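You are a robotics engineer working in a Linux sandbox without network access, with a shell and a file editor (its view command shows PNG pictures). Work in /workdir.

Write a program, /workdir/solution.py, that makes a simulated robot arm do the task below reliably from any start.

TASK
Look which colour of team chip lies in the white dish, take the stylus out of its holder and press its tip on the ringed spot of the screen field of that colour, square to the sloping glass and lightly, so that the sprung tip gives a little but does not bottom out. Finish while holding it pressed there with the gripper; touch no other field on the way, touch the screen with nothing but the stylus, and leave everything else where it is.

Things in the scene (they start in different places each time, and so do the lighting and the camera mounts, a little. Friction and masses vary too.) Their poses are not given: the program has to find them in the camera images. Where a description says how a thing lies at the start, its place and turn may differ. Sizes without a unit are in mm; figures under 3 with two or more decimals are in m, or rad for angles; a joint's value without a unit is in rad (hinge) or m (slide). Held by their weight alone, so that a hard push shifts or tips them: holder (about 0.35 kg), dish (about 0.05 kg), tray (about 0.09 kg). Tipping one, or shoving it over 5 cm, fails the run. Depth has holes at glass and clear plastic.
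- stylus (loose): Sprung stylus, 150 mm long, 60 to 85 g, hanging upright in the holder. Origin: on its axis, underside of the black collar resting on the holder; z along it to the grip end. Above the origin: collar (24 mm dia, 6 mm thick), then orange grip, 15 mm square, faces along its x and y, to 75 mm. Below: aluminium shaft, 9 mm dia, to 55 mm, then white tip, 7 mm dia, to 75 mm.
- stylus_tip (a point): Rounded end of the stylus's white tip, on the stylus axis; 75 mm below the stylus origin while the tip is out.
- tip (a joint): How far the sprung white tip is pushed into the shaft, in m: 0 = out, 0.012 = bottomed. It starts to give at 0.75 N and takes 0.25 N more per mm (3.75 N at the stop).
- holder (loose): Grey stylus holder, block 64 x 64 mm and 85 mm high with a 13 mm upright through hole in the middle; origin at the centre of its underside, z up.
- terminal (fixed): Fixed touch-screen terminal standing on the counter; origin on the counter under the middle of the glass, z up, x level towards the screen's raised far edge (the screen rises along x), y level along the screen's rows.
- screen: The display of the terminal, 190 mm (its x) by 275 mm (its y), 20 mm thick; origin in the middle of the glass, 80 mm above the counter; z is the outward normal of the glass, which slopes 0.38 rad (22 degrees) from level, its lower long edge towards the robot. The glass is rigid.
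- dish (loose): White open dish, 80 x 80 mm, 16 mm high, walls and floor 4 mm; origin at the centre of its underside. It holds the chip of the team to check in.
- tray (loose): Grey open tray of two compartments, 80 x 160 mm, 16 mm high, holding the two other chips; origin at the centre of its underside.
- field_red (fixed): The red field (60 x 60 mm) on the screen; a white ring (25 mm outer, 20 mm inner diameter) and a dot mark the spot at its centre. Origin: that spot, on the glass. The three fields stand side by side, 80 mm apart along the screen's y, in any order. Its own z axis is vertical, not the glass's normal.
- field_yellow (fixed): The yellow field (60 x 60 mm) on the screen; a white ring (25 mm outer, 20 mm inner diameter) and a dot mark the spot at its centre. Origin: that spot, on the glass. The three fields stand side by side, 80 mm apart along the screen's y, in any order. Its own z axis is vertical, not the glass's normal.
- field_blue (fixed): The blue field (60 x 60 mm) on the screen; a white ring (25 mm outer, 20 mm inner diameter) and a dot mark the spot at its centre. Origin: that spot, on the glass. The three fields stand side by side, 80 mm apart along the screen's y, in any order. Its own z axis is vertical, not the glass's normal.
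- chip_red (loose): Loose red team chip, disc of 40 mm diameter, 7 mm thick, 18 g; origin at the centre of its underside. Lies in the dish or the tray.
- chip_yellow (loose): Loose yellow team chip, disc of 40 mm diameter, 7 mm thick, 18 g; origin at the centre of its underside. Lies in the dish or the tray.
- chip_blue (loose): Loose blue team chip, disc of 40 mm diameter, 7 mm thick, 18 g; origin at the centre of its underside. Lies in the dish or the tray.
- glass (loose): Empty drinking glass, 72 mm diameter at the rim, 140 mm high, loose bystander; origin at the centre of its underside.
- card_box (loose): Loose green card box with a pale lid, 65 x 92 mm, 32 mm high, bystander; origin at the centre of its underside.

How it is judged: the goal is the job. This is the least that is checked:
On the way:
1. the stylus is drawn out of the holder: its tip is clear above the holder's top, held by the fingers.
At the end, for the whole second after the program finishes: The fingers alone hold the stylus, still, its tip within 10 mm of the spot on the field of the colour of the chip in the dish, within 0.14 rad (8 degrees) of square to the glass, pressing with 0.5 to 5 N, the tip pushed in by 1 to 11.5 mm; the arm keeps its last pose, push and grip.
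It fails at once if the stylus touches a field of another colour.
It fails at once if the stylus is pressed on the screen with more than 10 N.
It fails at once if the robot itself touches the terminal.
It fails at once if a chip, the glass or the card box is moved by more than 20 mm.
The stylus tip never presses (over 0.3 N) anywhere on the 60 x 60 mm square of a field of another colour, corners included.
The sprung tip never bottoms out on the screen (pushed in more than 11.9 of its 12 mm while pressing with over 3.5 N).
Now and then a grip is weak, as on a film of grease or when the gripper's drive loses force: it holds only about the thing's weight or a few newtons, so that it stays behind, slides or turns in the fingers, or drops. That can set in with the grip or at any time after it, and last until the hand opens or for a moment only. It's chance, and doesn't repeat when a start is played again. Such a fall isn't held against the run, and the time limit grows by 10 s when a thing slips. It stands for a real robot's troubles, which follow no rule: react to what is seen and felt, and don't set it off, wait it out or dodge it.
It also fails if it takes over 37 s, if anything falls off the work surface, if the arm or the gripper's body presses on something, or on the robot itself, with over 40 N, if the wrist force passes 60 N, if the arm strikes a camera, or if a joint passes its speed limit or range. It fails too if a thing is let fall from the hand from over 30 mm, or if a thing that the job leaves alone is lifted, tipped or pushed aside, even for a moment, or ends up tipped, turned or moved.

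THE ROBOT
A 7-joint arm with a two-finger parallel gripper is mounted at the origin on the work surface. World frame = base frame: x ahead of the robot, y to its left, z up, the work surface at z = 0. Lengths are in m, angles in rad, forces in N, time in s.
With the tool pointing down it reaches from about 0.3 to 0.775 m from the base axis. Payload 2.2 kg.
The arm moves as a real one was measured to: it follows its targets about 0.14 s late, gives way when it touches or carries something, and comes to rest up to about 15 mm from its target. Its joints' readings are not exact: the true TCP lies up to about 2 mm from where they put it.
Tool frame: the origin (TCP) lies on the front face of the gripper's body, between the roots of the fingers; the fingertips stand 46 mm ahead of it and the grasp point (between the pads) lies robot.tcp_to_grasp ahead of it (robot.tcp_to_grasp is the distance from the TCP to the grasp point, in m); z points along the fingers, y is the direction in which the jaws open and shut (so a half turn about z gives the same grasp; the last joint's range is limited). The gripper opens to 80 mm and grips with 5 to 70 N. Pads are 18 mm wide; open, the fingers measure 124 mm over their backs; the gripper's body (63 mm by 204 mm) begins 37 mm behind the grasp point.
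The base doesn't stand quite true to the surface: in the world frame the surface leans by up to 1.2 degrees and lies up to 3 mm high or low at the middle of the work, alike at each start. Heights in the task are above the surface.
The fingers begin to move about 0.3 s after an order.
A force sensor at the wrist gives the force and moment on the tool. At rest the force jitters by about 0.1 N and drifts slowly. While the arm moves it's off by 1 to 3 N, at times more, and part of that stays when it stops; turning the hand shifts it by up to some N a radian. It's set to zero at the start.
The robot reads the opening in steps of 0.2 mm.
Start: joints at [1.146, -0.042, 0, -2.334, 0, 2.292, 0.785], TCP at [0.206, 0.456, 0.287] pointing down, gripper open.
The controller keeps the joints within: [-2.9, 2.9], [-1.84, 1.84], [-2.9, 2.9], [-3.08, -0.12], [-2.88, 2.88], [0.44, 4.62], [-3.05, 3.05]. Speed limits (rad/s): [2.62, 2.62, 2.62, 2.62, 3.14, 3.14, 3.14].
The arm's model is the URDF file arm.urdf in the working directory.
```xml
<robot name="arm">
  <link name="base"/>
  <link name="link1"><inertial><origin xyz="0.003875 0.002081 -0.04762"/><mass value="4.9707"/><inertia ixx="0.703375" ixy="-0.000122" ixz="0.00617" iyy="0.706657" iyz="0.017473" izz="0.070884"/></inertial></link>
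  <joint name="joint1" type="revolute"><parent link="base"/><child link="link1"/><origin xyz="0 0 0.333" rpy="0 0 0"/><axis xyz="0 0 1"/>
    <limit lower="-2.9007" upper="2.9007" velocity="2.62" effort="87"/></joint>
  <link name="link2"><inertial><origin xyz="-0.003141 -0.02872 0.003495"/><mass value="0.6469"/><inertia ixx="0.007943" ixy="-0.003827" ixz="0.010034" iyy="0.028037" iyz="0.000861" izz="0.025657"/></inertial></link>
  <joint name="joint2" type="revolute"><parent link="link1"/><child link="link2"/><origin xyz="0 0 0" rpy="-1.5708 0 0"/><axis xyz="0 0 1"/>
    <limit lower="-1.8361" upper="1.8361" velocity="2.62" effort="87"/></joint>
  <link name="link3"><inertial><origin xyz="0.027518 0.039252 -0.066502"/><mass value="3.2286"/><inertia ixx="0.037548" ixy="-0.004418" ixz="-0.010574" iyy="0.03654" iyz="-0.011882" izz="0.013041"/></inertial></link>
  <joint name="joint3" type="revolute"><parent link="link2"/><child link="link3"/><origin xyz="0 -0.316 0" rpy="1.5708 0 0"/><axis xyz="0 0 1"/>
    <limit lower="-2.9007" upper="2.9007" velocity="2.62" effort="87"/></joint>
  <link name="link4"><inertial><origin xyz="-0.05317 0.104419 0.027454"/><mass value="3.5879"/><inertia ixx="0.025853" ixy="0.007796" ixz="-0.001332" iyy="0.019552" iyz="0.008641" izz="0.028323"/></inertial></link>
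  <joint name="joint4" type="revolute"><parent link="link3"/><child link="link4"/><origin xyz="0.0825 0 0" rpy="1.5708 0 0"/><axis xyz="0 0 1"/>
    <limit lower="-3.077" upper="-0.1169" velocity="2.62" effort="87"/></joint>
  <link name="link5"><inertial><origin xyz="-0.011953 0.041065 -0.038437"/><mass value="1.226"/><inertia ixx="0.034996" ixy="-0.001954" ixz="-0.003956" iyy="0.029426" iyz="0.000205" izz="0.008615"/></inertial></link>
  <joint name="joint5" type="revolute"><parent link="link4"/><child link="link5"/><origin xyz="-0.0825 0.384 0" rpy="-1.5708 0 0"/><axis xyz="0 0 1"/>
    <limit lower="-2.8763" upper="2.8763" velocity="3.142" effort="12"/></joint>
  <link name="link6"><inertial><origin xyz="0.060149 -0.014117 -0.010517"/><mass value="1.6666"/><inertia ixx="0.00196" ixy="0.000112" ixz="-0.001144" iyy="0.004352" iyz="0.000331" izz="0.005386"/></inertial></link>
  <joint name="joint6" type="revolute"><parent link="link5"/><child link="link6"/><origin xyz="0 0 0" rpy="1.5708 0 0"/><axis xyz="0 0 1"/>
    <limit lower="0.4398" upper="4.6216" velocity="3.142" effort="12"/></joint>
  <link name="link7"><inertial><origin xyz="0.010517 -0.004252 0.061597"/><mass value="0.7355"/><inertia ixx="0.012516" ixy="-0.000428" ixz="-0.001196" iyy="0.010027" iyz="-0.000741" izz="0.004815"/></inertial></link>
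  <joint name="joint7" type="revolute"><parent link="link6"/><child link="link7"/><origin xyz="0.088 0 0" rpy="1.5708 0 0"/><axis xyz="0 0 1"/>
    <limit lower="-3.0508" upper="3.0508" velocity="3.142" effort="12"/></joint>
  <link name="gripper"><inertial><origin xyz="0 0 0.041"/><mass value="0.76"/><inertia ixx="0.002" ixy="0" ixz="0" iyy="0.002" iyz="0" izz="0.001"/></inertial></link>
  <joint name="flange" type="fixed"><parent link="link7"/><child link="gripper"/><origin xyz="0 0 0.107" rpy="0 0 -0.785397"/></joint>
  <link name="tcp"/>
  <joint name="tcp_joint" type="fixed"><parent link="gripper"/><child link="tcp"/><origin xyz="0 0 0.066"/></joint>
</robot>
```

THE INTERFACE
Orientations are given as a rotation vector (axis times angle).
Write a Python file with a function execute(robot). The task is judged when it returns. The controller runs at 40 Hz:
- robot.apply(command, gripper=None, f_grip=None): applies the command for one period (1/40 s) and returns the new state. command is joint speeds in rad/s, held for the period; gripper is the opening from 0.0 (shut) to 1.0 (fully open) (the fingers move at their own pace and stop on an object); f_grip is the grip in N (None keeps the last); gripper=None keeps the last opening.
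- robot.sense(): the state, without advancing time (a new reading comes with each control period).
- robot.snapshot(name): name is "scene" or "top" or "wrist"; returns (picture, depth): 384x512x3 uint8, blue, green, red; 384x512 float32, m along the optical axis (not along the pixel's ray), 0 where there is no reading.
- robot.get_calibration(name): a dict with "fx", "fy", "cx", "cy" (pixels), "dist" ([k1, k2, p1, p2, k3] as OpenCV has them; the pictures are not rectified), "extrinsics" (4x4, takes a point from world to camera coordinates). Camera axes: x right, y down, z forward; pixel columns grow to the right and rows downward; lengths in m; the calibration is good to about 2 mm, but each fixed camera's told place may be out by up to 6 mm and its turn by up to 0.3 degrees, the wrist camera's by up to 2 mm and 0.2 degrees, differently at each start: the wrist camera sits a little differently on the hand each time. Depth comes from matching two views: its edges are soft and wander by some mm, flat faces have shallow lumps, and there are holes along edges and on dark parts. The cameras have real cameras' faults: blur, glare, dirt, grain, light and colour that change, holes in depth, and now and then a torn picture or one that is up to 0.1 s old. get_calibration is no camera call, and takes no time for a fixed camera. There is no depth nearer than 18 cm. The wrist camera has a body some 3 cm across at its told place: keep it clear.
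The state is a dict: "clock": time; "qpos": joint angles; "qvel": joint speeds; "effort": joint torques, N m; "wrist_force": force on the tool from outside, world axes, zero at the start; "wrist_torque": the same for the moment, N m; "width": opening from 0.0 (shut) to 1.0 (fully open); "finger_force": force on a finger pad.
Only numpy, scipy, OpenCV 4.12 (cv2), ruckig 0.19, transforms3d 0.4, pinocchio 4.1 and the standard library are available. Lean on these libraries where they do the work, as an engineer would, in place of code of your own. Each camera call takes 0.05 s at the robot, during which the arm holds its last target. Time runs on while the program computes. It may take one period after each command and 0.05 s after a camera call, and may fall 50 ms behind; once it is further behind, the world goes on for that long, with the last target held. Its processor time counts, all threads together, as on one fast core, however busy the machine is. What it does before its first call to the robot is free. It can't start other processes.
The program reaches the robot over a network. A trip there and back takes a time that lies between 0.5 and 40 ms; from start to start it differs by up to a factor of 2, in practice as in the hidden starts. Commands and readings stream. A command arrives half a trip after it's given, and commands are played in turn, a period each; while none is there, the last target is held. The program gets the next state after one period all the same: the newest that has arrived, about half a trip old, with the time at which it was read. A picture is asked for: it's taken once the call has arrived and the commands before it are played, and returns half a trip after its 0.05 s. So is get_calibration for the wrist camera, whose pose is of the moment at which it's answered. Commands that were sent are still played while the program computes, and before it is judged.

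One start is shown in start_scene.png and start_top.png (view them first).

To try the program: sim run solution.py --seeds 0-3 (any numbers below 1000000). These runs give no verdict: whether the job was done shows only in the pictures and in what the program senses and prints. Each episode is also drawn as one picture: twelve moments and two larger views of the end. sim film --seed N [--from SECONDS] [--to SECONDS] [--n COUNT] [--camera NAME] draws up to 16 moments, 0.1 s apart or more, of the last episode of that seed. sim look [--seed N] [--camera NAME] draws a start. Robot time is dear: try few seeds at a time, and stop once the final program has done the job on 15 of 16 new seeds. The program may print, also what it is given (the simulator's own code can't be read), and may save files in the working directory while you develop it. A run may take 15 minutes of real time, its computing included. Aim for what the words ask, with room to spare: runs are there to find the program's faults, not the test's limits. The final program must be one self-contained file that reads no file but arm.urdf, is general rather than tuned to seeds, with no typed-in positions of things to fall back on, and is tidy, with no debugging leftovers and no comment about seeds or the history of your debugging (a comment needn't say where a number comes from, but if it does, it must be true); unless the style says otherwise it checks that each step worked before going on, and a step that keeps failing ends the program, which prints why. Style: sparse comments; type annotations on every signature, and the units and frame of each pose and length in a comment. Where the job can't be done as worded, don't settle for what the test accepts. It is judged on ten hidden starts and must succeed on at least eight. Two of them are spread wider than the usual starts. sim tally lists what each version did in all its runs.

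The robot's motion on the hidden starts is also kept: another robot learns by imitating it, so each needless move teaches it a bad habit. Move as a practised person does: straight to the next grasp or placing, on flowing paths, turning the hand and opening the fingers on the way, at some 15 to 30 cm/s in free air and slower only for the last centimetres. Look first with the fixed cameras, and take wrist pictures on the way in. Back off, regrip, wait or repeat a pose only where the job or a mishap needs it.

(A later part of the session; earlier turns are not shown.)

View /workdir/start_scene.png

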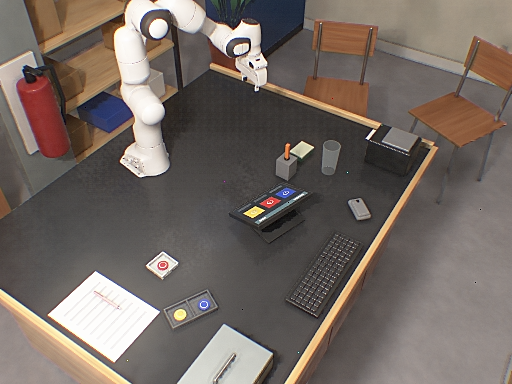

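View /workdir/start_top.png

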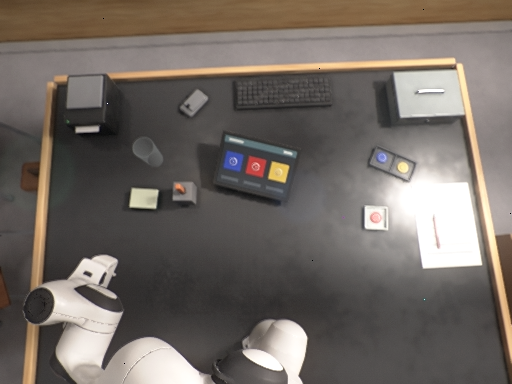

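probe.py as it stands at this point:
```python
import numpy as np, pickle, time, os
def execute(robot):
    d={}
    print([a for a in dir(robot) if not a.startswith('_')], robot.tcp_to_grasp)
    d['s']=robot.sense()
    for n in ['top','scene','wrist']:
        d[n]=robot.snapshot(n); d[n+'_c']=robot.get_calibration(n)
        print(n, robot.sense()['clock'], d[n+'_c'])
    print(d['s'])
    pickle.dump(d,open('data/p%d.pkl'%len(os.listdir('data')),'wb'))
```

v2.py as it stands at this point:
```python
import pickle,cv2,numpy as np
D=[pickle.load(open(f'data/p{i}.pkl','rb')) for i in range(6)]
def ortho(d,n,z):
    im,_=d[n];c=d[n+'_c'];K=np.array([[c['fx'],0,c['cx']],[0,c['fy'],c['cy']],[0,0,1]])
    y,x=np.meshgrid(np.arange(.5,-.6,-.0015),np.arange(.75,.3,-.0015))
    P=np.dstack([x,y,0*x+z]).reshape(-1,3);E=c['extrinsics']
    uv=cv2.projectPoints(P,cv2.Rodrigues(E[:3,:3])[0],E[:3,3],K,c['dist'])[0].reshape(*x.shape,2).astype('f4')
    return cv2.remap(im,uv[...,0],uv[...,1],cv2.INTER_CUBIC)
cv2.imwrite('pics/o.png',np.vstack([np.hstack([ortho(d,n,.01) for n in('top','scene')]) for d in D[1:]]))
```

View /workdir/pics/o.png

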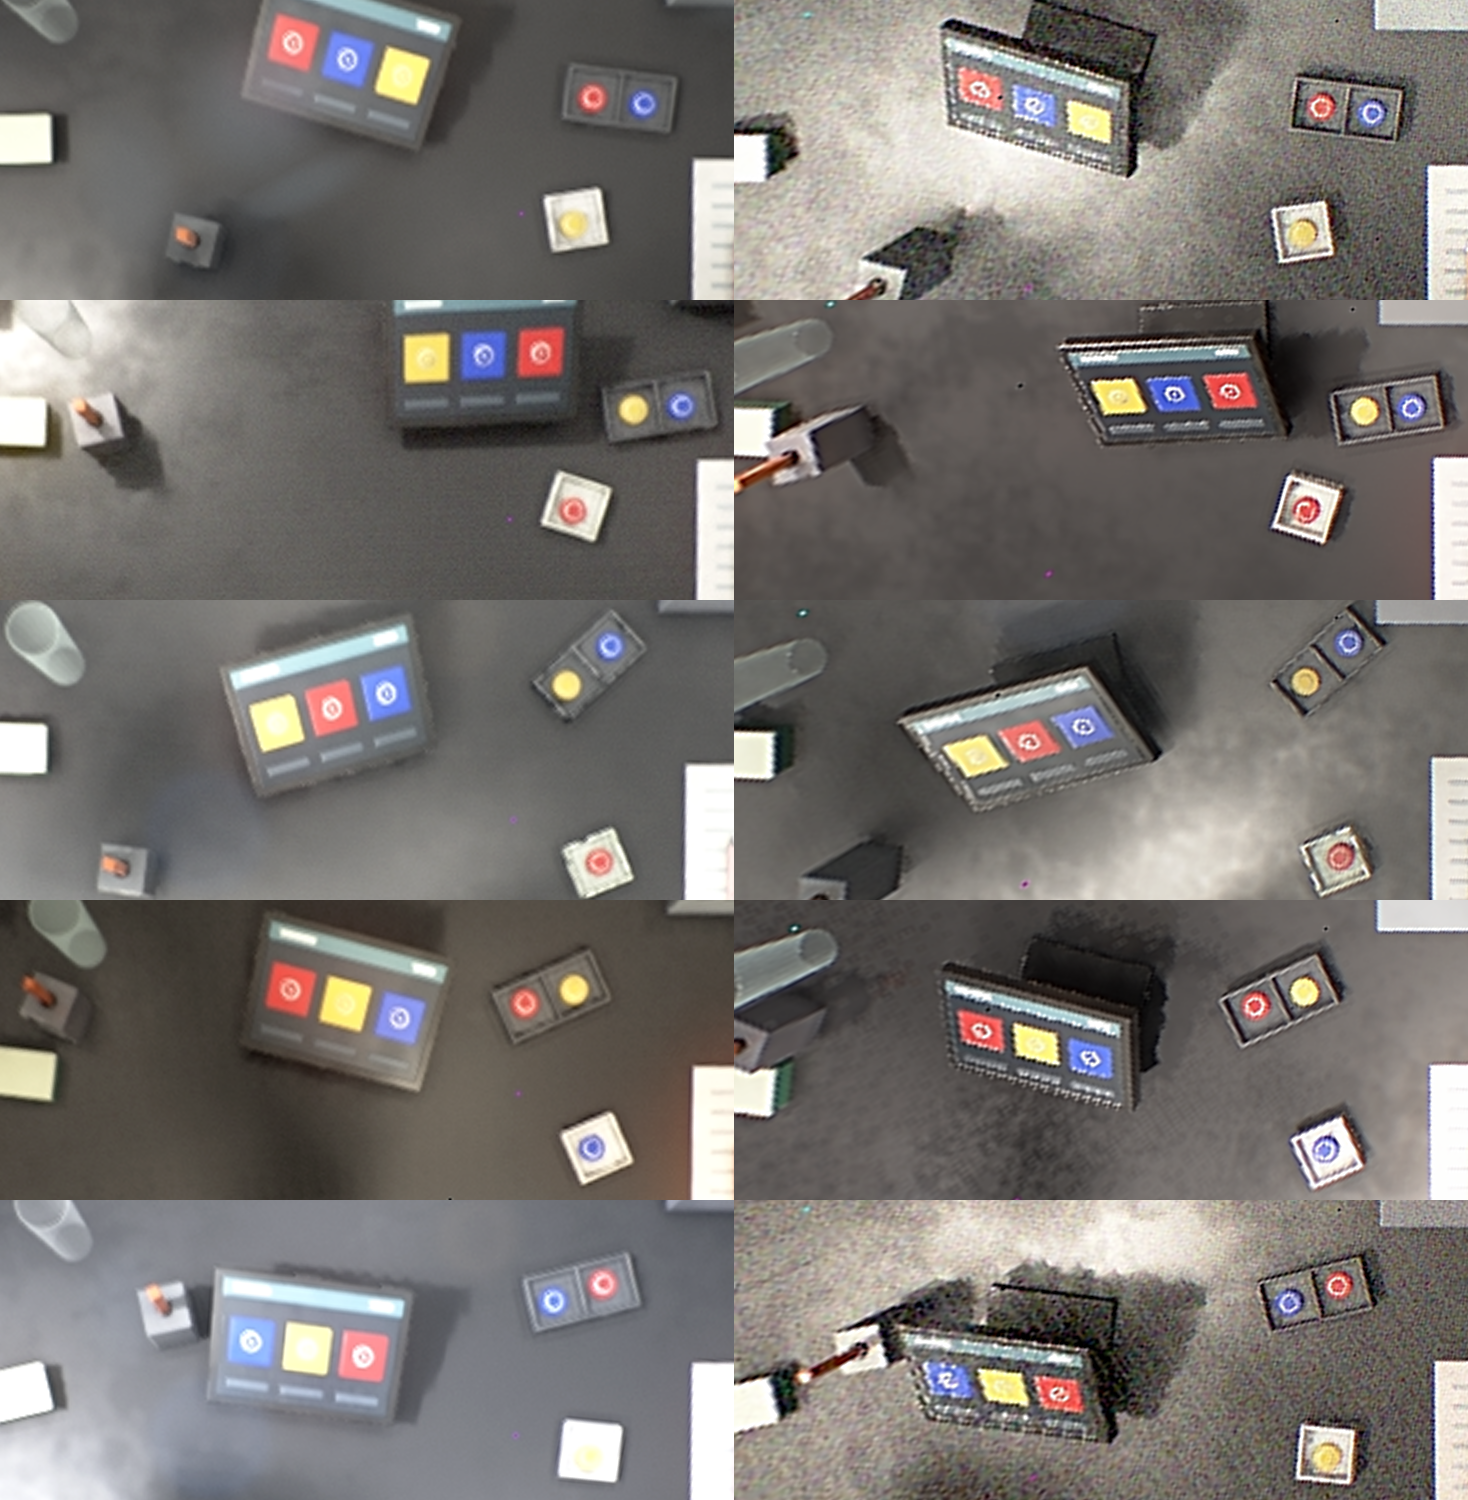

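```bash
cd /workdir; sed -i '/print/d' probe.py; sim run probe.py --seeds 6-19 >/dev/null; ls data | wc -l
cat > part_a.py <<'E'
"""Press the stylus on the screen field that has the colour of the chip in the dish.

Lengths are in m, angles in rad, forces in N and times in s. A pose is a 4x4 matrix that takes
points from the named thing's frame to the world (= robot base) frame, unless a comment says otherwise.
"""
from __future__ import annotations

from collections.abc import Callable
from dataclasses import dataclass
from itertools import product
from typing import Any

import cv2
import numpy as np
import pinocchio as pin
from scipy.optimize import least_squares

cv2.setNumThreads(1)
Array = np.ndarray

COLOURS = ("red", "yellow", "blue")

# Stylus frame, m: z along the axis towards the grip end, origin under the collar.
GRIP_HALF, GRIP_BOTTOM, GRIP_TOP, TIP_Z = 0.0075, 0.006, 0.075, -0.075
# Heights above the counter, m.
HOLDER_TOP, CHIP_TOP, SCREEN_MIDDLE = 0.085, 0.011, 0.080
FIELD_SIZE, FIELD_PITCH = 0.060, 0.080  # m, on the glass
SCREEN_SLOPE = 0.38  # rad from level


class Failure(Exception):
    """A step that did not work and cannot be made good."""


def unit(v: Array) -> Array:
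    return v / np.linalg.norm(v)


def pose(rotation: Array, position: Array) -> Array:
    out = np.eye(4)
    out[:3, :3], out[:3, 3] = rotation, position
    return out


def frame(z: Array, x: Array) -> Array:
    """Rotation with the given z axis and an x axis as near to x as that allows."""
    z = unit(z)
    y = unit(np.cross(z, x))
    return np.column_stack([np.cross(y, z), y, z])


def transform(a: Array, points: Array) -> Array:
    return points @ a[:3, :3].T + a[:3, 3]


def angle(a: Array, b: Array) -> float:
    return float(np.arccos(np.clip(unit(a) @ unit(b), -1.0, 1.0)))


@dataclass
class Plane:
    point: Array  # m, world
    normal: Array  # unit, world, pointing up

    @staticmethod
    def fit(points: Array, tolerances: tuple[float, ...]) -> Plane:
        """Plane through points (m, world), refitted to those within each tolerance (m) in turn."""
        kept = points
        for tolerance in tolerances:
            centre = kept.mean(axis=0)
            normal = np.linalg.eigh(np.cov(kept.T))[1][:, 0]
            near = points[np.abs((points - centre) @ normal) < tolerance]
            kept = near if len(near) > 10 else kept
        return Plane(centre, normal * np.sign(normal[2]))

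    def height(self, points: Array) -> Array:
        return (points - self.point) @ self.normal

    def raised(self, height: float) -> Plane:
        return Plane(self.point + height * self.normal, self.normal)

    def drop(self, points: Array) -> Array:
        return points - self.height(points)[..., None] * self.normal


class Lens:
    def __init__(self, calibration: dict[str, Any]) -> None:
        self.focal = np.array([calibration["fx"], calibration["fy"]])
        self.centre = np.array([calibration["cx"], calibration["cy"]])
        self.dist = np.asarray(calibration["dist"], float)
        self.matrix = np.array([[self.focal[0], 0, self.centre[0]], [0, self.focal[1], self.centre[1]], [0, 0, 1]])
        inverse = cv2.initInverseRectificationMap(self.matrix, self.dist, None, np.eye(3), (512, 384), cv2.CV_32FC1)
        self.rays = np.dstack([*inverse, np.ones((384, 512), np.float32)])

    def project(self, points: Array) -> Array:
        """Pixels (column, row) of points given in m in the camera frame."""
        k1, k2, p1, p2, k3 = self.dist
        depth = np.maximum(points[..., 2], 1e-3)
        x, y = np.clip(points[..., 0] / depth, -1.2, 1.2), np.clip(points[..., 1] / depth, -1.2, 1.2)
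        r2 = x * x + y * y
        gain = 1 + r2 * (k1 + r2 * (k2 + r2 * k3))
        u = x * gain + 2 * p1 * x * y + p2 * (r2 + 2 * x * x)
        v = y * gain + 2 * p2 * x * y + p1 * (r2 + 2 * y * y)
        return np.stack([u, v], axis=-1) * self.focal + self.centre


@dataclass
class View:
    image: Array
    depth: Array  # m along the optical axis
    lens: Lens
    camera: Array  # camera pose, world

    def project(self, points: Array) -> Array:
        """Pixels of points given in m in the world frame."""
        return self.lens.project((points - self.camera[:3, 3]) @ self.camera[:3, :3])

    def cloud(self) -> Array:
        """The point (m, world) of every pixel, NaN where there is no depth."""
        depth = np.where(self.depth > 0, self.depth, np.nan)
        return cv2.transform(self.lens.rays * depth[..., None], self.camera[:3])

    def sample(self, layer: Array, points: Array, how: int = cv2.INTER_LINEAR) -> Array:
        """Values of a picture-sized layer at a 2D grid of points (m, world)."""
        return cv2.remap(layer, self.project(points).astype(np.float32), None, how)

    def cut(self, rays: Array, plane: Plane) -> Array:
        """Points (m, world) where rays given in the camera frame meet a plane."""
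        directions, eye = rays @ self.camera[:3, :3].T, self.camera[:3, 3]
        return eye - directions * (plane.height(eye) / (directions @ plane.normal))[..., None]


def tint(image: Array, colour: str) -> Array:
    """How strongly each pixel shows a colour, in grey levels."""
    b, g, r = cv2.split(image.astype(np.float32))
    if colour == "red":
        return r - np.maximum(g, b) - np.maximum(g - b, 0)
    if colour == "yellow":
        return np.minimum(r, g) - b - 0.5 * np.abs(r - g)
    if colour == "blue":
        return b - np.maximum(r, g)
    return np.minimum(r - b, 2.5 * (r - g))


def blobs(mask: Array, least: int) -> list[tuple[Array, Array]]:
    """Pixel indices (rows, columns) of each connected patch of at least so many pixels."""
    count, labels, stats, _ = cv2.connectedComponentsWithStats(mask.astype(np.uint8))
    found = []
    for label in range(1, count):
        left, top, width, height, area = stats[label]
        if area >= least:
            rows, columns = np.nonzero(labels[top:top + height, left:left + width] == label)
            found.append((rows + top, columns + left))
    return found


def within_reach(points: Array) -> Array:
    radius = np.hypot(points[..., 0], points[..., 1])
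    return (radius > 0.22) & (radius < 0.90) & (points[..., 0] > 0.05)


def find_counter(view: View) -> Plane:
    points = view.cloud()[::5, ::5].reshape(-1, 3)
    return Plane.fit(points[within_reach(points) & (np.abs(points[:, 2]) < 0.035)], (0.012, 0.006, 0.005, 0.005))


def disc_kernel(inner: float, outer: float, step: float) -> Array:
    """Averaging kernel over a ring between two radii (m) on a grid of the given step (m)."""
    reach = int(outer / step)
    radius = step * np.hypot(*np.mgrid[-reach:reach + 1, -reach:reach + 1])
    ring = ((radius >= inner) & (radius <= outer)).astype(np.float32)
    return ring / ring.sum()


def find_team(views: list[View], counter: Plane) -> str | None:
    """Colour of the chip in the dish: it has a white surround, and the two others lie side by side."""
    step = 0.005  # m
    x, y = np.meshgrid(np.arange(0.10, 0.90, step), np.arange(-0.75, 0.75, step), indexing="ij")
    grid = counter.raised(CHIP_TOP).drop(np.dstack([x, y, np.zeros_like(x)]))
    disc, ring = disc_kernel(0.0, 0.018, step), disc_kernel(0.025, 0.034, step)
    maps: dict[str, list[Array]] = {colour: [] for colour in COLOURS}
    surrounds = []
    for view in views:
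        pixels = view.project(grid).astype(np.float32)
        picture = cv2.remap(view.image, pixels, None, cv2.INTER_LINEAR)
        height = np.nan_to_num(counter.height(view.cloud()), nan=0.0).astype(np.float32)
        low = np.abs(cv2.filter2D(cv2.remap(height, pixels, None, cv2.INTER_NEAREST), -1, ring)) < 0.025
        surrounds.append(cv2.filter2D(picture.min(axis=2).astype(np.float32), -1, ring))
        for colour in COLOURS:
            shade = np.maximum(tint(picture, colour), 0)
            maps[colour].append(low * (cv2.filter2D(shade, -1, disc) - 1.5 * cv2.filter2D(shade, -1, ring)))
    places, strengths, whites = {}, {}, {}
    for colour in COLOURS:
        total = sum(cv2.dilate(layer, np.ones((5, 5))) for layer in maps[colour]) / len(views)
        index = np.unravel_index(np.argmax(cv2.blur(total, (3, 3))), total.shape)
        window = tuple(slice(max(i - 4, 0), i + 5) for i in index)
        places[colour], strengths[colour] = grid[index], total[index]
        whites[colour] = np.mean([white[window].flat[np.argmax(layer[window])]
                                  for layer, white in zip(maps[colour], surrounds)])
    if DEBUG: print({c:(places[c][:2].round(3).tolist(),int(strengths[c]),int(whites[c])) for c in COLOURS})
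    scores = {}
    for colour in COLOURS:
        a, b = (other for other in COLOURS if other != colour)
        if min(strengths[a], strengths[b]) > 12 and 0.04 < np.linalg.norm(places[a] - places[b]) < 0.125:
            scores[colour] = whites[colour] - max(whites[a], whites[b]) if strengths[colour] > 12 else 0.0
    best = max(scores, key=scores.get, default=None)
    return best if best is not None and (scores[best] > 15 or (len(scores) == 1 and scores[best] > -15)) else None


@dataclass
class Screen:
    pose: Array  # world; origin at the middle field's spot, z out of the glass, x up the slope
    offsets: dict[str, float]  # each field's spot along the screen's y, m

    @property
    def normal(self) -> Array:
        return self.pose[:3, 2]

    def spot(self, colour: str) -> Array:
        """The ringed spot of a field, m, world."""
        return self.pose[:3, 3] + self.offsets[colour] * self.pose[:3, 1]


def find_screen(view: View, counter: Plane) -> Screen | None:
    """Three coloured squares in a row at the height of the glass."""
    cloud = view.cloud()
    level = (np.abs(counter.height(cloud) - SCREEN_MIDDLE) < 0.035) & within_reach(cloud)
    smooth = cv2.blur(view.image, (3, 3))
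    candidates = []
    for colour in COLOURS:
        shade = tint(smooth, colour) * level
        patches = blobs(shade > max(0.4 * cv2.blur(shade, (7, 7)).max(), 12), 40)
        candidates.append([cloud[patch].mean(axis=0) for patch in patches])
    best, least = None, 0.02
    for spots in map(np.array, product(*candidates)):
        middle = spots.mean(axis=0)
        along = np.linalg.svd(spots - middle)[2][0]
        uphill = unit(np.cross(along, counter.normal))
        uphill *= np.sign(uphill @ middle)
        rotation = frame(np.cos(SCREEN_SLOPE) * counter.normal - np.sin(SCREEN_SLOPE) * uphill, uphill)
        offsets = (np.argsort(np.argsort(spots @ rotation[:, 1])) - 1) * FIELD_PITCH
        misfit = np.linalg.norm(spots - middle - np.outer(offsets, rotation[:, 1]), axis=1).max()
        if misfit < least:
            best, least = Screen(pose(rotation, middle), dict(zip(COLOURS, offsets))), misfit
    if DEBUG: print('screen misfit',least)
    return best


def find_holder(view: View, counter: Plane) -> Array | None:
    """Middle of the holder's top (m, world): a level square at its height with the orange grip above it."""
    cloud = view.cloud()
    height = counter.height(cloud)
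    orange = tint(cv2.blur(view.image, (3, 3)), "orange")
    step = 0.004  # m
    x, y = np.meshgrid(np.arange(0.10, 0.85, step), np.arange(-0.70, 0.70, step), indexing="ij")
    grid = counter.raised(HOLDER_TOP).drop(np.dstack([x, y, np.zeros_like(x)]))
    tall = view.sample((np.abs(height - HOLDER_TOP - 0.03) < 0.055).astype(np.float32), grid)
    block = cv2.filter2D(tall, -1, disc_kernel(0.0, 0.032, step)) - cv2.filter2D(tall, -1, disc_kernel(0.046, 0.056, step))
    best, most = None, 10.0
    for patch in blobs((block > 0.35) & within_reach(grid), 4):
        weights = np.maximum(block[patch] - 0.8 * block[patch].max(), 0)
        top = weights @ grid[patch] / weights.sum()
        grip = top + np.linspace(0.03, GRIP_TOP, 5)[:, None] * counter.normal
        shade = view.sample(cv2.dilate(orange, np.ones((5, 5))), grip[None]).mean()
        if DEBUG: print('holder',top.round(3),block[patch].max(),shade)
        if shade > most:
            best, most = top, shade
    return best
E
cat > t1.py <<'E'
import pickle,glob,time
DEBUG=True
exec(open('part_a.py').read().replace('from __future__ import annotations','').replace('-> Plane','-> "Plane"'))
for i in range(20):
    d=pickle.load(open(f'data/p{i}.pkl','rb')); print('---',i)
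    t=time.process_time()
    V=[View(*d[n],Lens(d[n+'_c']),np.linalg.inv(d[n+'_c']['extrinsics'])) for n in('top','scene')]
    t1=time.process_time()
    c=find_counter(V[0]); print(c.normal.round(4), c.height(np.array([.5,0,0])).round(4), find_counter(V[1]).normal.round(4))
    print(find_team(V,c))
    for v in V:
        s=find_screen(v,c)
        if s: print(s.pose[:3,3].round(3),c.height(s.pose[:3,3]).round(3),s.normal.round(3),[int(x*1e3) for x in s.offsets.values()])
        else: print('NO SCREEN')
        if find_holder(v,c) is None: print('NO HOLDER')
    print(t1-t,time.process_time()-t1)
l=V[0].lens; print(l.project(l.rays[10,20].astype(float)))
E
python3 t1.py
```

```text
20
--- 0
[-0.0134  0.0023  0.9999] -0.0095 [-0.0109 -0.0024  0.9999]
{'red': ([0.485, -0.425], 78, 85), 'yellow': ([0.375, -0.31], 67, 191), 'blue': ([0.52, -0.355], 53, 81)}
yellow
screen misfit 0.000662364306817833
[ 0.563 -0.119  0.091] 0.08 [-0.372  0.093  0.924] [0, -80, 80]
holder [0.401 0.294 0.093] 0.95160836 119.4457
holder [ 0.514 -0.206  0.095] 0.46282816 62.5
holder [ 0.563 -0.014  0.095] 0.50280285 -57.105274
holder [ 0.603 -0.237  0.096] 0.52266717 9.88125
holder [ 0.651 -0.034  0.097] 0.51128507 8.125
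screen misfit 0.00866267055439228
[ 0.561 -0.119  0.092] 0.081 [-0.369  0.104  0.924] [0, -80, 80]
holder [0.409 0.284 0.093] 0.85529125 105.3125
holder [ 0.566 -0.229  0.096] 0.49348262 30.725586
holder [ 0.541 -0.146  0.095] 0.3616658 21.661718
holder [ 0.58  -0.024  0.096] 0.4493385 13.953125
holder [ 0.641 -0.021  0.096] 0.5491199 12.75625
0.07188472099999998 0.13662817900000013
--- 1
[-0.01    0.0017  0.9999] -0.0013 [-0.0073 -0.001   1.    ]
{'red': ([0.595, -0.39], 73, 107), 'yellow': ([0.41, -0.355], 59, 186), 'blue': ([0.585, -0.46], 56, 95)}
yellow
screen misfit 0.0006862569609119979
[ 0.636 -0.019  0.083] 0.081 [-0.364  0.111  0.925] [80, -80, 0]
holder [0.38  0.197 0.085] 0.94909316 121.98125
holder [ 0.586 -0.112  0.087] 0.53132045 30.358887
holder [0.643 0.082 0.088] 0.4414088 119.70215
holder [ 0.669 -0.141  0.088] 0.5447297 2.59541
holder [0.735 0.065 0.089] 0.55486727 2.039453
screen misfit 0.0050113669892914575
[ 0.629 -0.021  0.097] 0.094 [-0.361  0.12   0.925] [80, -80, 0]
holder [0.379 0.192 0.085] 0.7375871 69.35
holder [ 0.564 -0.116  0.087] 0.57231534 17.341015
holder [0.629 0.076 0.087] 0.5120057 14.239258
holder [ 0.641 -0.124  0.088] 0.46685335 20.43457
holder [0.704 0.076 0.088] 0.5682704 14.609375
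0.070592765 0.12519749400000002
--- 2
[-0.0106  0.0066  0.9999] -0.0043 [-0.0133  0.0046  0.9999]
{'red': ([0.435, -0.36], 83, 201), 'yellow': ([0.585, -0.45], 75, 98), 'blue': ([0.59, -0.52], 58, 97)}
red
screen misfit 0.0011373013113620868
[ 0.641 -0.209  0.088] 0.08 [-0.38  -0.012  0.925] [-80, 80, 0]
holder [0.547 0.33  0.088] 0.9653848 89.54258
holder [ 0.616 -0.108  0.091] 0.4661718 50.46875
holder [ 0.62  -0.305  0.093] 0.5051242 114.416405
holder [ 0.7   -0.103  0.092] 0.5076523 -5.95
holder [ 0.714 -0.314  0.094] 0.5472107 -2.6564453
screen misfit 0.002286713194509192
[ 0.638 -0.204  0.076] 0.069 [-0.38  -0.014  0.925] [-80, 80, 0]
holder [0.557 0.324 0.088] 0.882704 98.8
holder [ 0.642 -0.133  0.092] 0.518894 20.390625
holder [ 0.677 -0.318  0.093] 0.54621804 157.08516
holder [ 0.653 -0.226  0.092] 0.36624235 5.2478514
holder [ 0.697 -0.1    0.092] 0.5827279 9.889453
0.07656509800000011 0.13056716499999999
--- 3
[-0.0094 -0.0018  1.    ] -0.0037 [-1.270e-02  6.000e-04  9.999e-01]
{'red': ([0.36, -0.405], 70, 191), 'yellow': ([0.625, -0.355], 65, 98), 'blue': ([0.685, -0.415], 54, 106)}
red
screen misfit 0.0012433775861444157
[0.566 0.004 0.085] 0.081 [-0.366 -0.101  0.925] [0, 80, -80]
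holder [0.34  0.296 0.088] 0.9534472 119.9
holder [0.514 0.096 0.089] 0.5017587 11.293457
holder [ 0.567 -0.095  0.089] 0.44760072 -31.467382
holder [0.601 0.121 0.09 ] 0.53574526 3.4445312
holder [ 0.659 -0.083  0.09 ] 0.54780495 -4.177246
holder [ 0.743 -0.503  0.09 ] 0.43858376 -8.5
screen misfit 0.00318908653982157
[0.571 0.001 0.077] 0.073 [-0.366 -0.103  0.925] [0, 80, -80]
holder [0.357 0.282 0.088] 0.87923545 71.30625
holder [0.595 0.121 0.09 ] 0.5906559 7.64375
holder [ 0.596 -0.124  0.089] 0.57447827 3.7289062
holder [ 0.656 -0.086  0.09 ] 0.4586532 6.6288085
0.06435039799999998 0.11696744299999984
--- 4
[-0.0076  0.0029  1.    ] 0.0047 [-0.0081  0.0021  1.    ]
{'red': ([0.59, -0.29], 71, 107), 'yellow': ([0.61, -0.36], 74, 97), 'blue': ([0.375, -0.39], 52, 230)}
blue
screen misfit 0.0008852274801578403
[ 0.575 -0.016  0.077] 0.081 [-0.366  0.098  0.926] [80, 0, -80]
holder [ 0.525 -0.101  0.081] 0.50405145 -43.559376
holder [0.574 0.398 0.08 ] 0.928814 98.6875
holder [0.573 0.087 0.081] 0.476848 158.6375
holder [ 0.611 -0.136  0.081] 0.5367225 10.625
holder [0.669 0.071 0.081] 0.5459089 10.750977
screen misfit 0.00847209992409256
[ 0.569 -0.01   0.083] 0.087 [-0.364  0.102  0.926] [80, 0, -80]
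holder [ 0.524 -0.123  0.081] 0.5779955 4.8441405
holder [0.576 0.386 0.08 ] 0.64356357 100.36875
holder [0.563 0.05  0.081] 0.3574794 8.134375
holder [ 0.594 -0.114  0.081] 0.417737 -11.092578
holder [0.641 0.096 0.081] 0.5505728 6.59375
0.06868474000000013 0.11520608899999996
--- 5
[-0.0098  0.0026  0.9999] 0.0005 [-0.0052  0.0047  1.    ]
{'red': ([0.62, -0.41], 63, 120), 'yellow': ([0.36, -0.385], 51, 210), 'blue': ([0.595, -0.33], 34, 117)}
yellow
screen misfit 0.0008173910088667987
[0.51  0.039 0.08 ] 0.08 [-0.377  0.049  0.925] [-80, 0, 80]
holder [ 0.481 -0.058  0.084] 0.4551221 107.54375
holder [0.504 0.142 0.084] 0.48262107 -43.60078
holder [0.564 0.239 0.084] 0.96952826 82.0
holder [ 0.557 -0.076  0.085] 0.522268 -2.836914
holder [0.588 0.14  0.085] 0.54607403 -3.8640625
screen misfit 0.004106138620252535
[0.508 0.033 0.083] 0.083 [-0.376  0.053  0.925] [-80, 0, 80]
holder [ 0.492 -0.079  0.085] 0.57235324 73.2084
holder [0.507 0.112 0.084] 0.43298352 22.66875
holder [ 0.541 -0.077  0.085] 0.50369745 146.59335
holder [0.564 0.231 0.085] 0.79268074 72.09375
0.06282525000000039 0.11356381999999998
--- 6
[-0.0117  0.0073  0.9999] -0.0007 [-0.0124  0.0024  0.9999]
{'red': ([0.52, -0.485], 58, 111), 'yellow': ([0.53, -0.405], 75, 106), 'blue': ([0.35, -0.405], 40, 235)}
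blue
screen misfit 0.0004638304452695324
[ 0.628 -0.091  0.083] 0.08 [-0.381  0.035  0.924] [-80, 0, 80]
holder [0.524 0.372 0.083] 0.9925022 136.25566
holder [ 0.594 -0.184  0.088] 0.50223404 145.4375
holder [0.615 0.012 0.087] 0.47218147 -44.778908
holder [ 0.689 -0.2    0.089] 0.5479994 22.999609
holder [0.703 0.006 0.088] 0.53643215 22.29453
screen misfit 0.0026961723632172563
[ 0.628 -0.087  0.081] 0.078 [-0.381  0.027  0.924] [-80, 0, 80]
holder [0.541 0.366 0.084] 0.93326735 82.06797
holder [ 0.605 -0.203  0.088] 0.505506 26.104687
holder [0.642 0.008 0.087] 0.40717 15.2875
holder [ 0.676 -0.192  0.089] 0.4620734 111.15039
holder [0.69  0.023 0.088] 0.5864308 10.710742
0.06382097699999978 0.1186362110000001
--- 7
[-0.0116  0.0034  0.9999] -0.0036 [-0.0135 -0.0019  0.9999]
{'red': ([0.395, -0.345], 49, 229), 'yellow': ([0.61, -0.38], 58, 121), 'blue': ([0.595, -0.45], 40, 122)}
red
screen misfit 0.0017294988646054253
[ 0.582 -0.064  0.085] 0.081 [-0.377 -0.055  0.925] [-80, 0, 80]
holder [0.545 0.032 0.089] 0.49112132 -13.206055
holder [0.569 0.309 0.088] 0.9837046 134.7
holder [ 0.581 -0.167  0.09 ] 0.46034378 104.56738
holder [0.63  0.049 0.09 ] 0.52350277 10.874609
holder [ 0.668 -0.159  0.091] 0.5442025 30.923437
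screen misfit 0.003206920022827647
[ 0.572 -0.058  0.082] 0.077 [-0.376 -0.062  0.925] [-80, 0, 80]
holder [0.569 0.301 0.088] 0.90945494 101.81875
holder [0.558 0.02  0.089] 0.42237335 29.215626
holder [ 0.581 -0.172  0.09 ] 0.4699493 100.55312
holder [0.61  0.068 0.09 ] 0.6266013 22.767578
holder [ 0.637 -0.153  0.091] 0.43855548 120.3209
holder [ 0.642 -0.088  0.091] 0.364339 17.198437
0.06369484100000022 0.11409513399999982
--- 8
[-0.0144  0.004   0.9999] -0.0044 [-0.006   0.0018  1.    ]
{'red': ([0.525, -0.305], 67, 103), 'yellow': ([0.51, -0.38], 75, 101), 'blue': ([0.345, -0.345], 58, 219)}
blue
screen misfit 0.0006007587670462378
[ 0.583 -0.097  0.086] 0.08 [-0.379  0.063  0.923] [80, 0, -80]
holder [0.511 0.302 0.088] 0.9789497 127.89414
holder [ 0.541 -0.188  0.091] 0.48326766 -34.12129
holder [0.579 0.004 0.09 ] 0.46428865 159.19376
holder [ 0.629 -0.215  0.092] 0.5683241 7.646875
holder [ 0.666 -0.005  0.092] 0.5165047 14.805567
screen misfit 0.005817147728910269
[ 0.584 -0.095  0.088] 0.082 [-0.377  0.077  0.923] [80, 0, -80]
holder [0.524 0.297 0.089] 0.8435588 101.98125
holder [ 0.56  -0.213  0.091] 0.46640876 0.85625
holder [ 0.592 -0.012  0.091] 0.42514664 22.0
holder [ 0.621 -0.204  0.092] 0.47768587 -9.129687
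holder [0.658 0.006 0.092] 0.6029123 8.267774
0.06211078800000003 0.1124355119999998
--- 9
[-0.0097  0.0031  0.9999] -0.0002 [-0.015   0.0065  0.9999]
{'red': ([0.395, -0.39], 72, 231), 'yellow': ([0.635, -0.395], 81, 93), 'blue': ([0.65, -0.475], 60, 106)}
red
screen misfit 0.0012503486219965238
[ 0.574 -0.127  0.083] 0.081 [-0.375 -0.059  0.925] [80, -80, 0]
holder [0.413 0.217 0.084] 0.89476424 153.46875
holder [ 0.538 -0.029  0.086] 0.47070336 123.01094
holder [ 0.567 -0.227  0.087] 0.42810327 39.484375
holder [ 0.621 -0.014  0.086] 0.49918497 9.889453
holder [ 0.656 -0.224  0.087] 0.5250413 11.508301
screen misfit 0.0034173417938551617
[ 0.58  -0.127  0.073] 0.072 [-0.375 -0.057  0.925] [80, -80, 0]
holder [0.433 0.204 0.084] 0.91705936 143.8375
holder [ 0.575 -0.054  0.086] 0.38423377 41.814064
holder [ 0.634 -0.229  0.087] 0.53613454 14.934082
holder [ 0.619 -0.007  0.086] 0.5415882 6.9625
0.06510148699999974 0.11509447699999997
--- 10
[-0.007  0.004  1.   ] -0.0031 [-0.0074  0.0044  1.    ]
{'red': ([0.595, -0.385], 46, 160), 'yellow': ([0.365, -0.38], 34, 216), 'blue': ([0.57, -0.455], 30, 162)}
yellow
screen misfit 0.001194029073140058
[ 0.637 -0.157  0.084] 0.08 [-0.362  0.108  0.926] [0, -80, 80]
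holder [0.486 0.169 0.087] 0.9291967 69.92598
holder [ 0.582 -0.255  0.09 ] 0.5179456 2.765625
holder [ 0.613 -0.176  0.09 ] 0.36265475 77.7039
holder [ 0.642 -0.054  0.089] 0.5096718 -41.87168
holder [ 0.673 -0.277  0.09 ] 0.6146406 -2.5595703
holder [ 0.732 -0.073  0.09 ] 0.51297355 -4.9375
holder [ 0.742 -0.506  0.092] 0.39477205 -1.28125
screen misfit 0.007374791381484654
[ 0.638 -0.165  0.086] 0.082 [-0.364  0.104  0.926] [0, -80, 80]
holder [0.496 0.155 0.087] 0.8961824 127.7375
holder [ 0.607 -0.267  0.09 ] 0.5474148 18.746485
holder [ 0.65  -0.083  0.089] 0.43728703 13.426758
holder [ 0.664 -0.275  0.09 ] 0.5103972 57.94336
holder [ 0.722 -0.07   0.09 ] 0.56019735 13.3363285
0.06374741999999989 0.11657412700000025
--- 11
[-1.010e-02 -4.000e-04  9.999e-01] 0.0003 [-1.560e-02 -6.000e-04  9.999e-01]
{'red': ([0.61, -0.375], 72, 92), 'yellow': ([0.615, -0.44], 61, 85), 'blue': ([0.47, -0.4], 50, 173)}
blue
screen misfit 0.002102357530239548
[ 0.587 -0.127  0.08 ] 0.08 [-0.371  0.08   0.925] [0, -80, 80]
holder [ 0.549 -0.219  0.085] 0.5091888 87.453125
holder [ 0.587 -0.021  0.086] 0.4888844 -29.508595
holder [0.612 0.118 0.086] 0.98289144 135.93124
holder [ 0.629 -0.248  0.086] 0.5564146 9.559179
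holder [ 0.674 -0.036  0.086] 0.528765 12.191602
screen misfit 0.0023947446438446034
[ 0.595 -0.123  0.088] 0.087 [-0.371  0.08   0.925] [0, -80, 80]
holder [ 0.552 -0.232  0.085] 0.5351839 15.875391
holder [ 0.597 -0.031  0.086] 0.43841147 11.748242
holder [ 0.621 -0.231  0.086] 0.48281974 40.36133
holder [0.633 0.112 0.086] 0.85333467 79.74375
holder [ 0.669 -0.018  0.086] 0.5397849 8.456836
0.06632682200000017 0.12023104799999995
--- 12
[-1.310e-02 -7.000e-04  9.999e-01] -0.0001 [-0.0155  0.0044  0.9999]
{'red': ([0.58, -0.35], 53, 130), 'yellow': ([0.435, -0.33], 62, 239), 'blue': ([0.565, -0.27], 51, 121)}
yellow
screen misfit 0.0007555966059662268
[ 0.474 -0.047  0.08 ] 0.08 [-0.376  0.072  0.924] [80, 0, -80]
holder [ 0.432 -0.139  0.084] 0.47603372 -39.3125
holder [0.474 0.056 0.085] 0.49582446 166.425
holder [ 0.515 -0.166  0.085] 0.521968 7.108789
holder [0.558 0.042 0.086] 0.52806956 10.9125
holder [0.567 0.254 0.086] 0.96887887 156.0
screen misfit 0.0014956930826712166
[ 0.479 -0.05   0.071] 0.071 [-0.376  0.073  0.924] [80, 0, -80]
holder [ 0.493 -0.166  0.085] 0.51480544 -32.988476
holder [0.506 0.018 0.085] 0.3926639 45.683594
holder [0.55  0.044 0.086] 0.5996642 4.81875
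holder [0.583 0.238 0.086] 0.7968973 147.85625
0.06667900199999988 0.11671421300000029
--- 13
[-0.014   0.0032  0.9999] -0.0047 [-0.0152  0.005   0.9999]
{'red': ([0.57, -0.39], 69, 96), 'yellow': ([0.415, -0.47], 61, 197), 'blue': ([0.6, -0.46], 50, 93)}
yellow
screen misfit 0.0010078049983371234
[ 0.646 -0.112  0.087] 0.08 [-0.38   0.057  0.923] [80, -80, 0]
holder [0.456 0.238 0.088] 0.9596906 121.25293
holder [ 0.606 -0.204  0.092] 0.46209437 86.953125
holder [ 0.639 -0.008  0.092] 0.46873587 147.69649
holder [ 0.698 -0.231  0.093] 0.5480515 13.596094
holder [ 0.729 -0.02   0.093] 0.5570537 13.212891
screen misfit 0.008493079362571846
[ 0.643 -0.116  0.082] 0.075 [-0.38   0.053  0.923] [80, -80, 0]
holder [0.463 0.221 0.089] 0.9378697 94.8375
holder [ 0.655 -0.227  0.093] 0.51488173 15.8203125
holder [ 0.716 -0.012  0.093] 0.60788715 10.171875
0.06444049100000004 0.11140386199999996
--- 14
[-0.0102  0.0045  0.9999] -0.002 [-1.240e-02 -9.000e-04  9.999e-01]
{'red': ([0.57, -0.4], 64, 119), 'yellow': ([0.57, -0.325], 71, 116), 'blue': ([0.43, -0.405], 60, 229)}
blue
screen misfit 0.0009935663939568066
[ 0.543 -0.031  0.084] 0.081 [-0.371 -0.077  0.925] [0, 80, -80]
holder [0.459 0.281 0.085] 0.9672247 118.254684
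holder [0.502 0.068 0.087] 0.49468273 54.0625
holder [ 0.54  -0.132  0.088] 0.50309765 -20.63418
holder [0.584 0.086 0.087] 0.53147817 -6.852539
holder [ 0.624 -0.125  0.089] 0.503093 -19.359375
screen misfit 0.005822231555906067
[ 0.541 -0.03   0.084] 0.081 [-0.373 -0.071  0.925] [0, 80, -80]
holder [0.468 0.278 0.085] 0.8646909 153.10625
holder [0.513 0.043 0.087] 0.39625472 27.120703
holder [ 0.557 -0.149  0.088] 0.5307453 -9.966309
holder [0.573 0.102 0.087] 0.6285672 16.08125
holder [ 0.618 -0.113  0.089] 0.45883065 9.761914
0.06460637700000005 0.11199224999999968
--- 15
[-7.e-03  7.e-04  1.e+00] -0.0035 [-1.350e-02 -7.000e-04  9.999e-01]
{'red': ([0.34, -0.355], 71, 217), 'yellow': ([0.565, -0.37], 52, 147), 'blue': ([0.515, -0.315], 40, 144)}
red
screen misfit 0.003909534030748822
[ 0.532 -0.102  0.084] 0.081 [-0.364  0.101  0.926] [80, -80, 0]
holder [ 0.477 -0.189  0.089] 0.5116474 86.53125
holder [0.5   0.415 0.088] 0.94028634 130.69316
holder [ 0.494 -0.113  0.089] 0.38946867 -10.93086
holder [ 0.533 -0.002  0.089] 0.4911064 153.2875
holder [ 0.564 -0.222  0.089] 0.51461816 5.5926757
holder [ 0.623 -0.019  0.089] 0.4967756 7.8902345
screen misfit 0.002199371091066687
[ 0.536 -0.101  0.084] 0.08 [-0.364  0.099  0.926] [80, -80, 0]
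holder [ 0.501 -0.208  0.089] 0.56821305 6.655078
holder [0.52  0.403 0.088] 0.8563928 140.6875
holder [ 0.532 -0.084  0.089] 0.3788401 1.0901368
holder [ 0.559 -0.214  0.089] 0.50579774 43.25
holder [ 0.611 -0.002  0.089] 0.61845 4.0
holder [ 0.594 -0.118  0.089] 0.3596906 44.44336
0.06354135799999971 0.11402412599999989
--- 16
[-7.8e-03  5.0e-04  1.0e+00] 0.0048 [-0.0155  0.0029  0.9999]
{'red': ([0.425, -0.41], 68, 213), 'yellow': ([0.545, -0.33], 66, 129), 'blue': ([0.56, -0.41], 46, 126)}
red
screen misfit 0.00023455766215210757
[ 0.554 -0.044  0.076] 0.081 [-0.377  0.03   0.926] [0, -80, 80]
holder [0.481 0.253 0.08 ] 0.9640003 127.14453
holder [ 0.524 -0.143  0.08 ] 0.49683493 27.375
holder [0.535 0.056 0.08 ] 0.49026623 -72.120895
holder [ 0.612 -0.153  0.081] 0.5325428 -0.56933594
holder [0.629 0.055 0.081] 0.53449833 2.364453
screen misfit 0.005481084135819223
[ 0.561 -0.052  0.08 ] 0.085 [-0.376  0.039  0.926] [0, -80, 80]
holder [0.5   0.234 0.08 ] 0.89213854 99.55625
holder [ 0.528 -0.093  0.08 ] 0.39024132 18.451172
holder [0.55  0.032 0.081] 0.45635128 8.5
holder [ 0.58  -0.159  0.081] 0.47854823 10.37793
holder [0.628 0.055 0.081] 0.52234805 17.511816
0.06365692799999945 0.11741883800000075
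--- 17
[-0.0112  0.0061  0.9999] -0.0029 [-0.0107 -0.      0.9999]
{'red': ([0.36, -0.35], 54, 231), 'yellow': ([0.6, -0.46], 67, 124), 'blue': ([0.61, -0.375], 50, 117)}
red
screen misfit 0.0011818804140508994
[ 0.492 -0.186  0.083] 0.079 [-0.38   0.041  0.924] [80, 0, -80]
holder [ 0.458 -0.276  0.089] 0.54680836 -3.9140625
holder [ 0.478 -0.082  0.088] 0.50194997 171.45625
holder [0.529 0.364 0.086] 0.96871406 163.26094
holder [ 0.544 -0.3    0.09 ] 0.54958576 17.155273
holder [ 0.569 -0.089  0.089] 0.54054815 18.783398
screen misfit 0.0031324580314129854
[ 0.505 -0.18   0.089] 0.085 [-0.379  0.043  0.924] [80, 0, -80]
holder [ 0.488 -0.295  0.09 ] 0.58029664 -11.283594
holder [ 0.502 -0.096  0.088] 0.37846076 15.50625
holder [0.551 0.36  0.086] 0.9084468 112.4
holder [ 0.547 -0.284  0.09 ] 0.51202226 -26.653126
holder [ 0.563 -0.067  0.089] 0.5832552 5.9375
0.06463711500000002 0.11191708800000022
--- 18
[-0.0109 -0.      0.9999] 0.0046 [-0.0124  0.0012  0.9999]
{'red': ([0.565, -0.44], 37, 149), 'yellow': ([0.545, -0.36], 45, 149), 'blue': ([0.42, -0.43], 22, 241)}
blue
screen misfit 0.0010709887855788601
[ 0.612 -0.059  0.077] 0.081 [-0.37   0.089  0.925] [80, 0, -80]
holder [0.548 0.191 0.081] 0.9345554 114.6375
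holder [ 0.57  -0.156  0.081] 0.40787208 -6.6070313
holder [0.614 0.039 0.082] 0.47471774 136.86563
holder [ 0.649 -0.181  0.082] 0.54113877 17.16953
holder [0.703 0.027 0.083] 0.54119647 13.230664
screen misfit 0.008023892797590318
[ 0.621 -0.063  0.088] 0.091 [-0.373  0.077  0.925] [80, 0, -80]
holder [0.102 0.646 0.076] 0.3572427 62.486717
holder [0.567 0.184 0.081] 0.7574952 85.19375
holder [ 0.572 -0.164  0.081] 0.52621096 6.8078127
holder [ 0.639 -0.171  0.082] 0.45951283 -16.774708
holder [0.632 0.033 0.082] 0.43374872 7.775
holder [0.697 0.043 0.083] 0.6051191 7.11875
0.06275372800000056 0.11421108899999943
--- 19
[-0.0121  0.0013  0.9999] 0.0072 [-0.0098  0.0021  0.9999]
{'red': ([0.645, -0.395], 68, 113), 'yellow': ([0.49, -0.35], 71, 232), 'blue': ([0.64, -0.315], 64, 117)}
yellow
screen misfit 0.0015785205124855765
[ 0.472 -0.005  0.073] 0.081 [-0.37   0.096  0.924] [80, 0, -80]
holder [ 0.428 -0.101  0.077] 0.49672735 -25.976562
holder [0.473 0.098 0.077] 0.49315912 169.55624
holder [ 0.508 -0.126  0.078] 0.57952195 4.906934
holder [0.534 0.383 0.078] 0.9873038 149.9625
holder [0.562 0.079 0.078] 0.5395009 8.243555
screen misfit 0.004946332148491414
[ 0.457 -0.006  0.08 ] 0.088 [-0.372  0.087  0.924] [80, 0, -80]
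holder [ 0.415 -0.116  0.077] 0.58925366 6.845117
holder [0.463 0.072 0.077] 0.37057537 15.902051
holder [ 0.485 -0.101  0.078] 0.42724472 6.88125
holder [0.526 0.102 0.078] 0.61601907 9.747266
holder [0.529 0.367 0.078] 0.8414723 148.0
0.06413803299999987 0.11341179100000076
[20.00000131  9.99999072]
```

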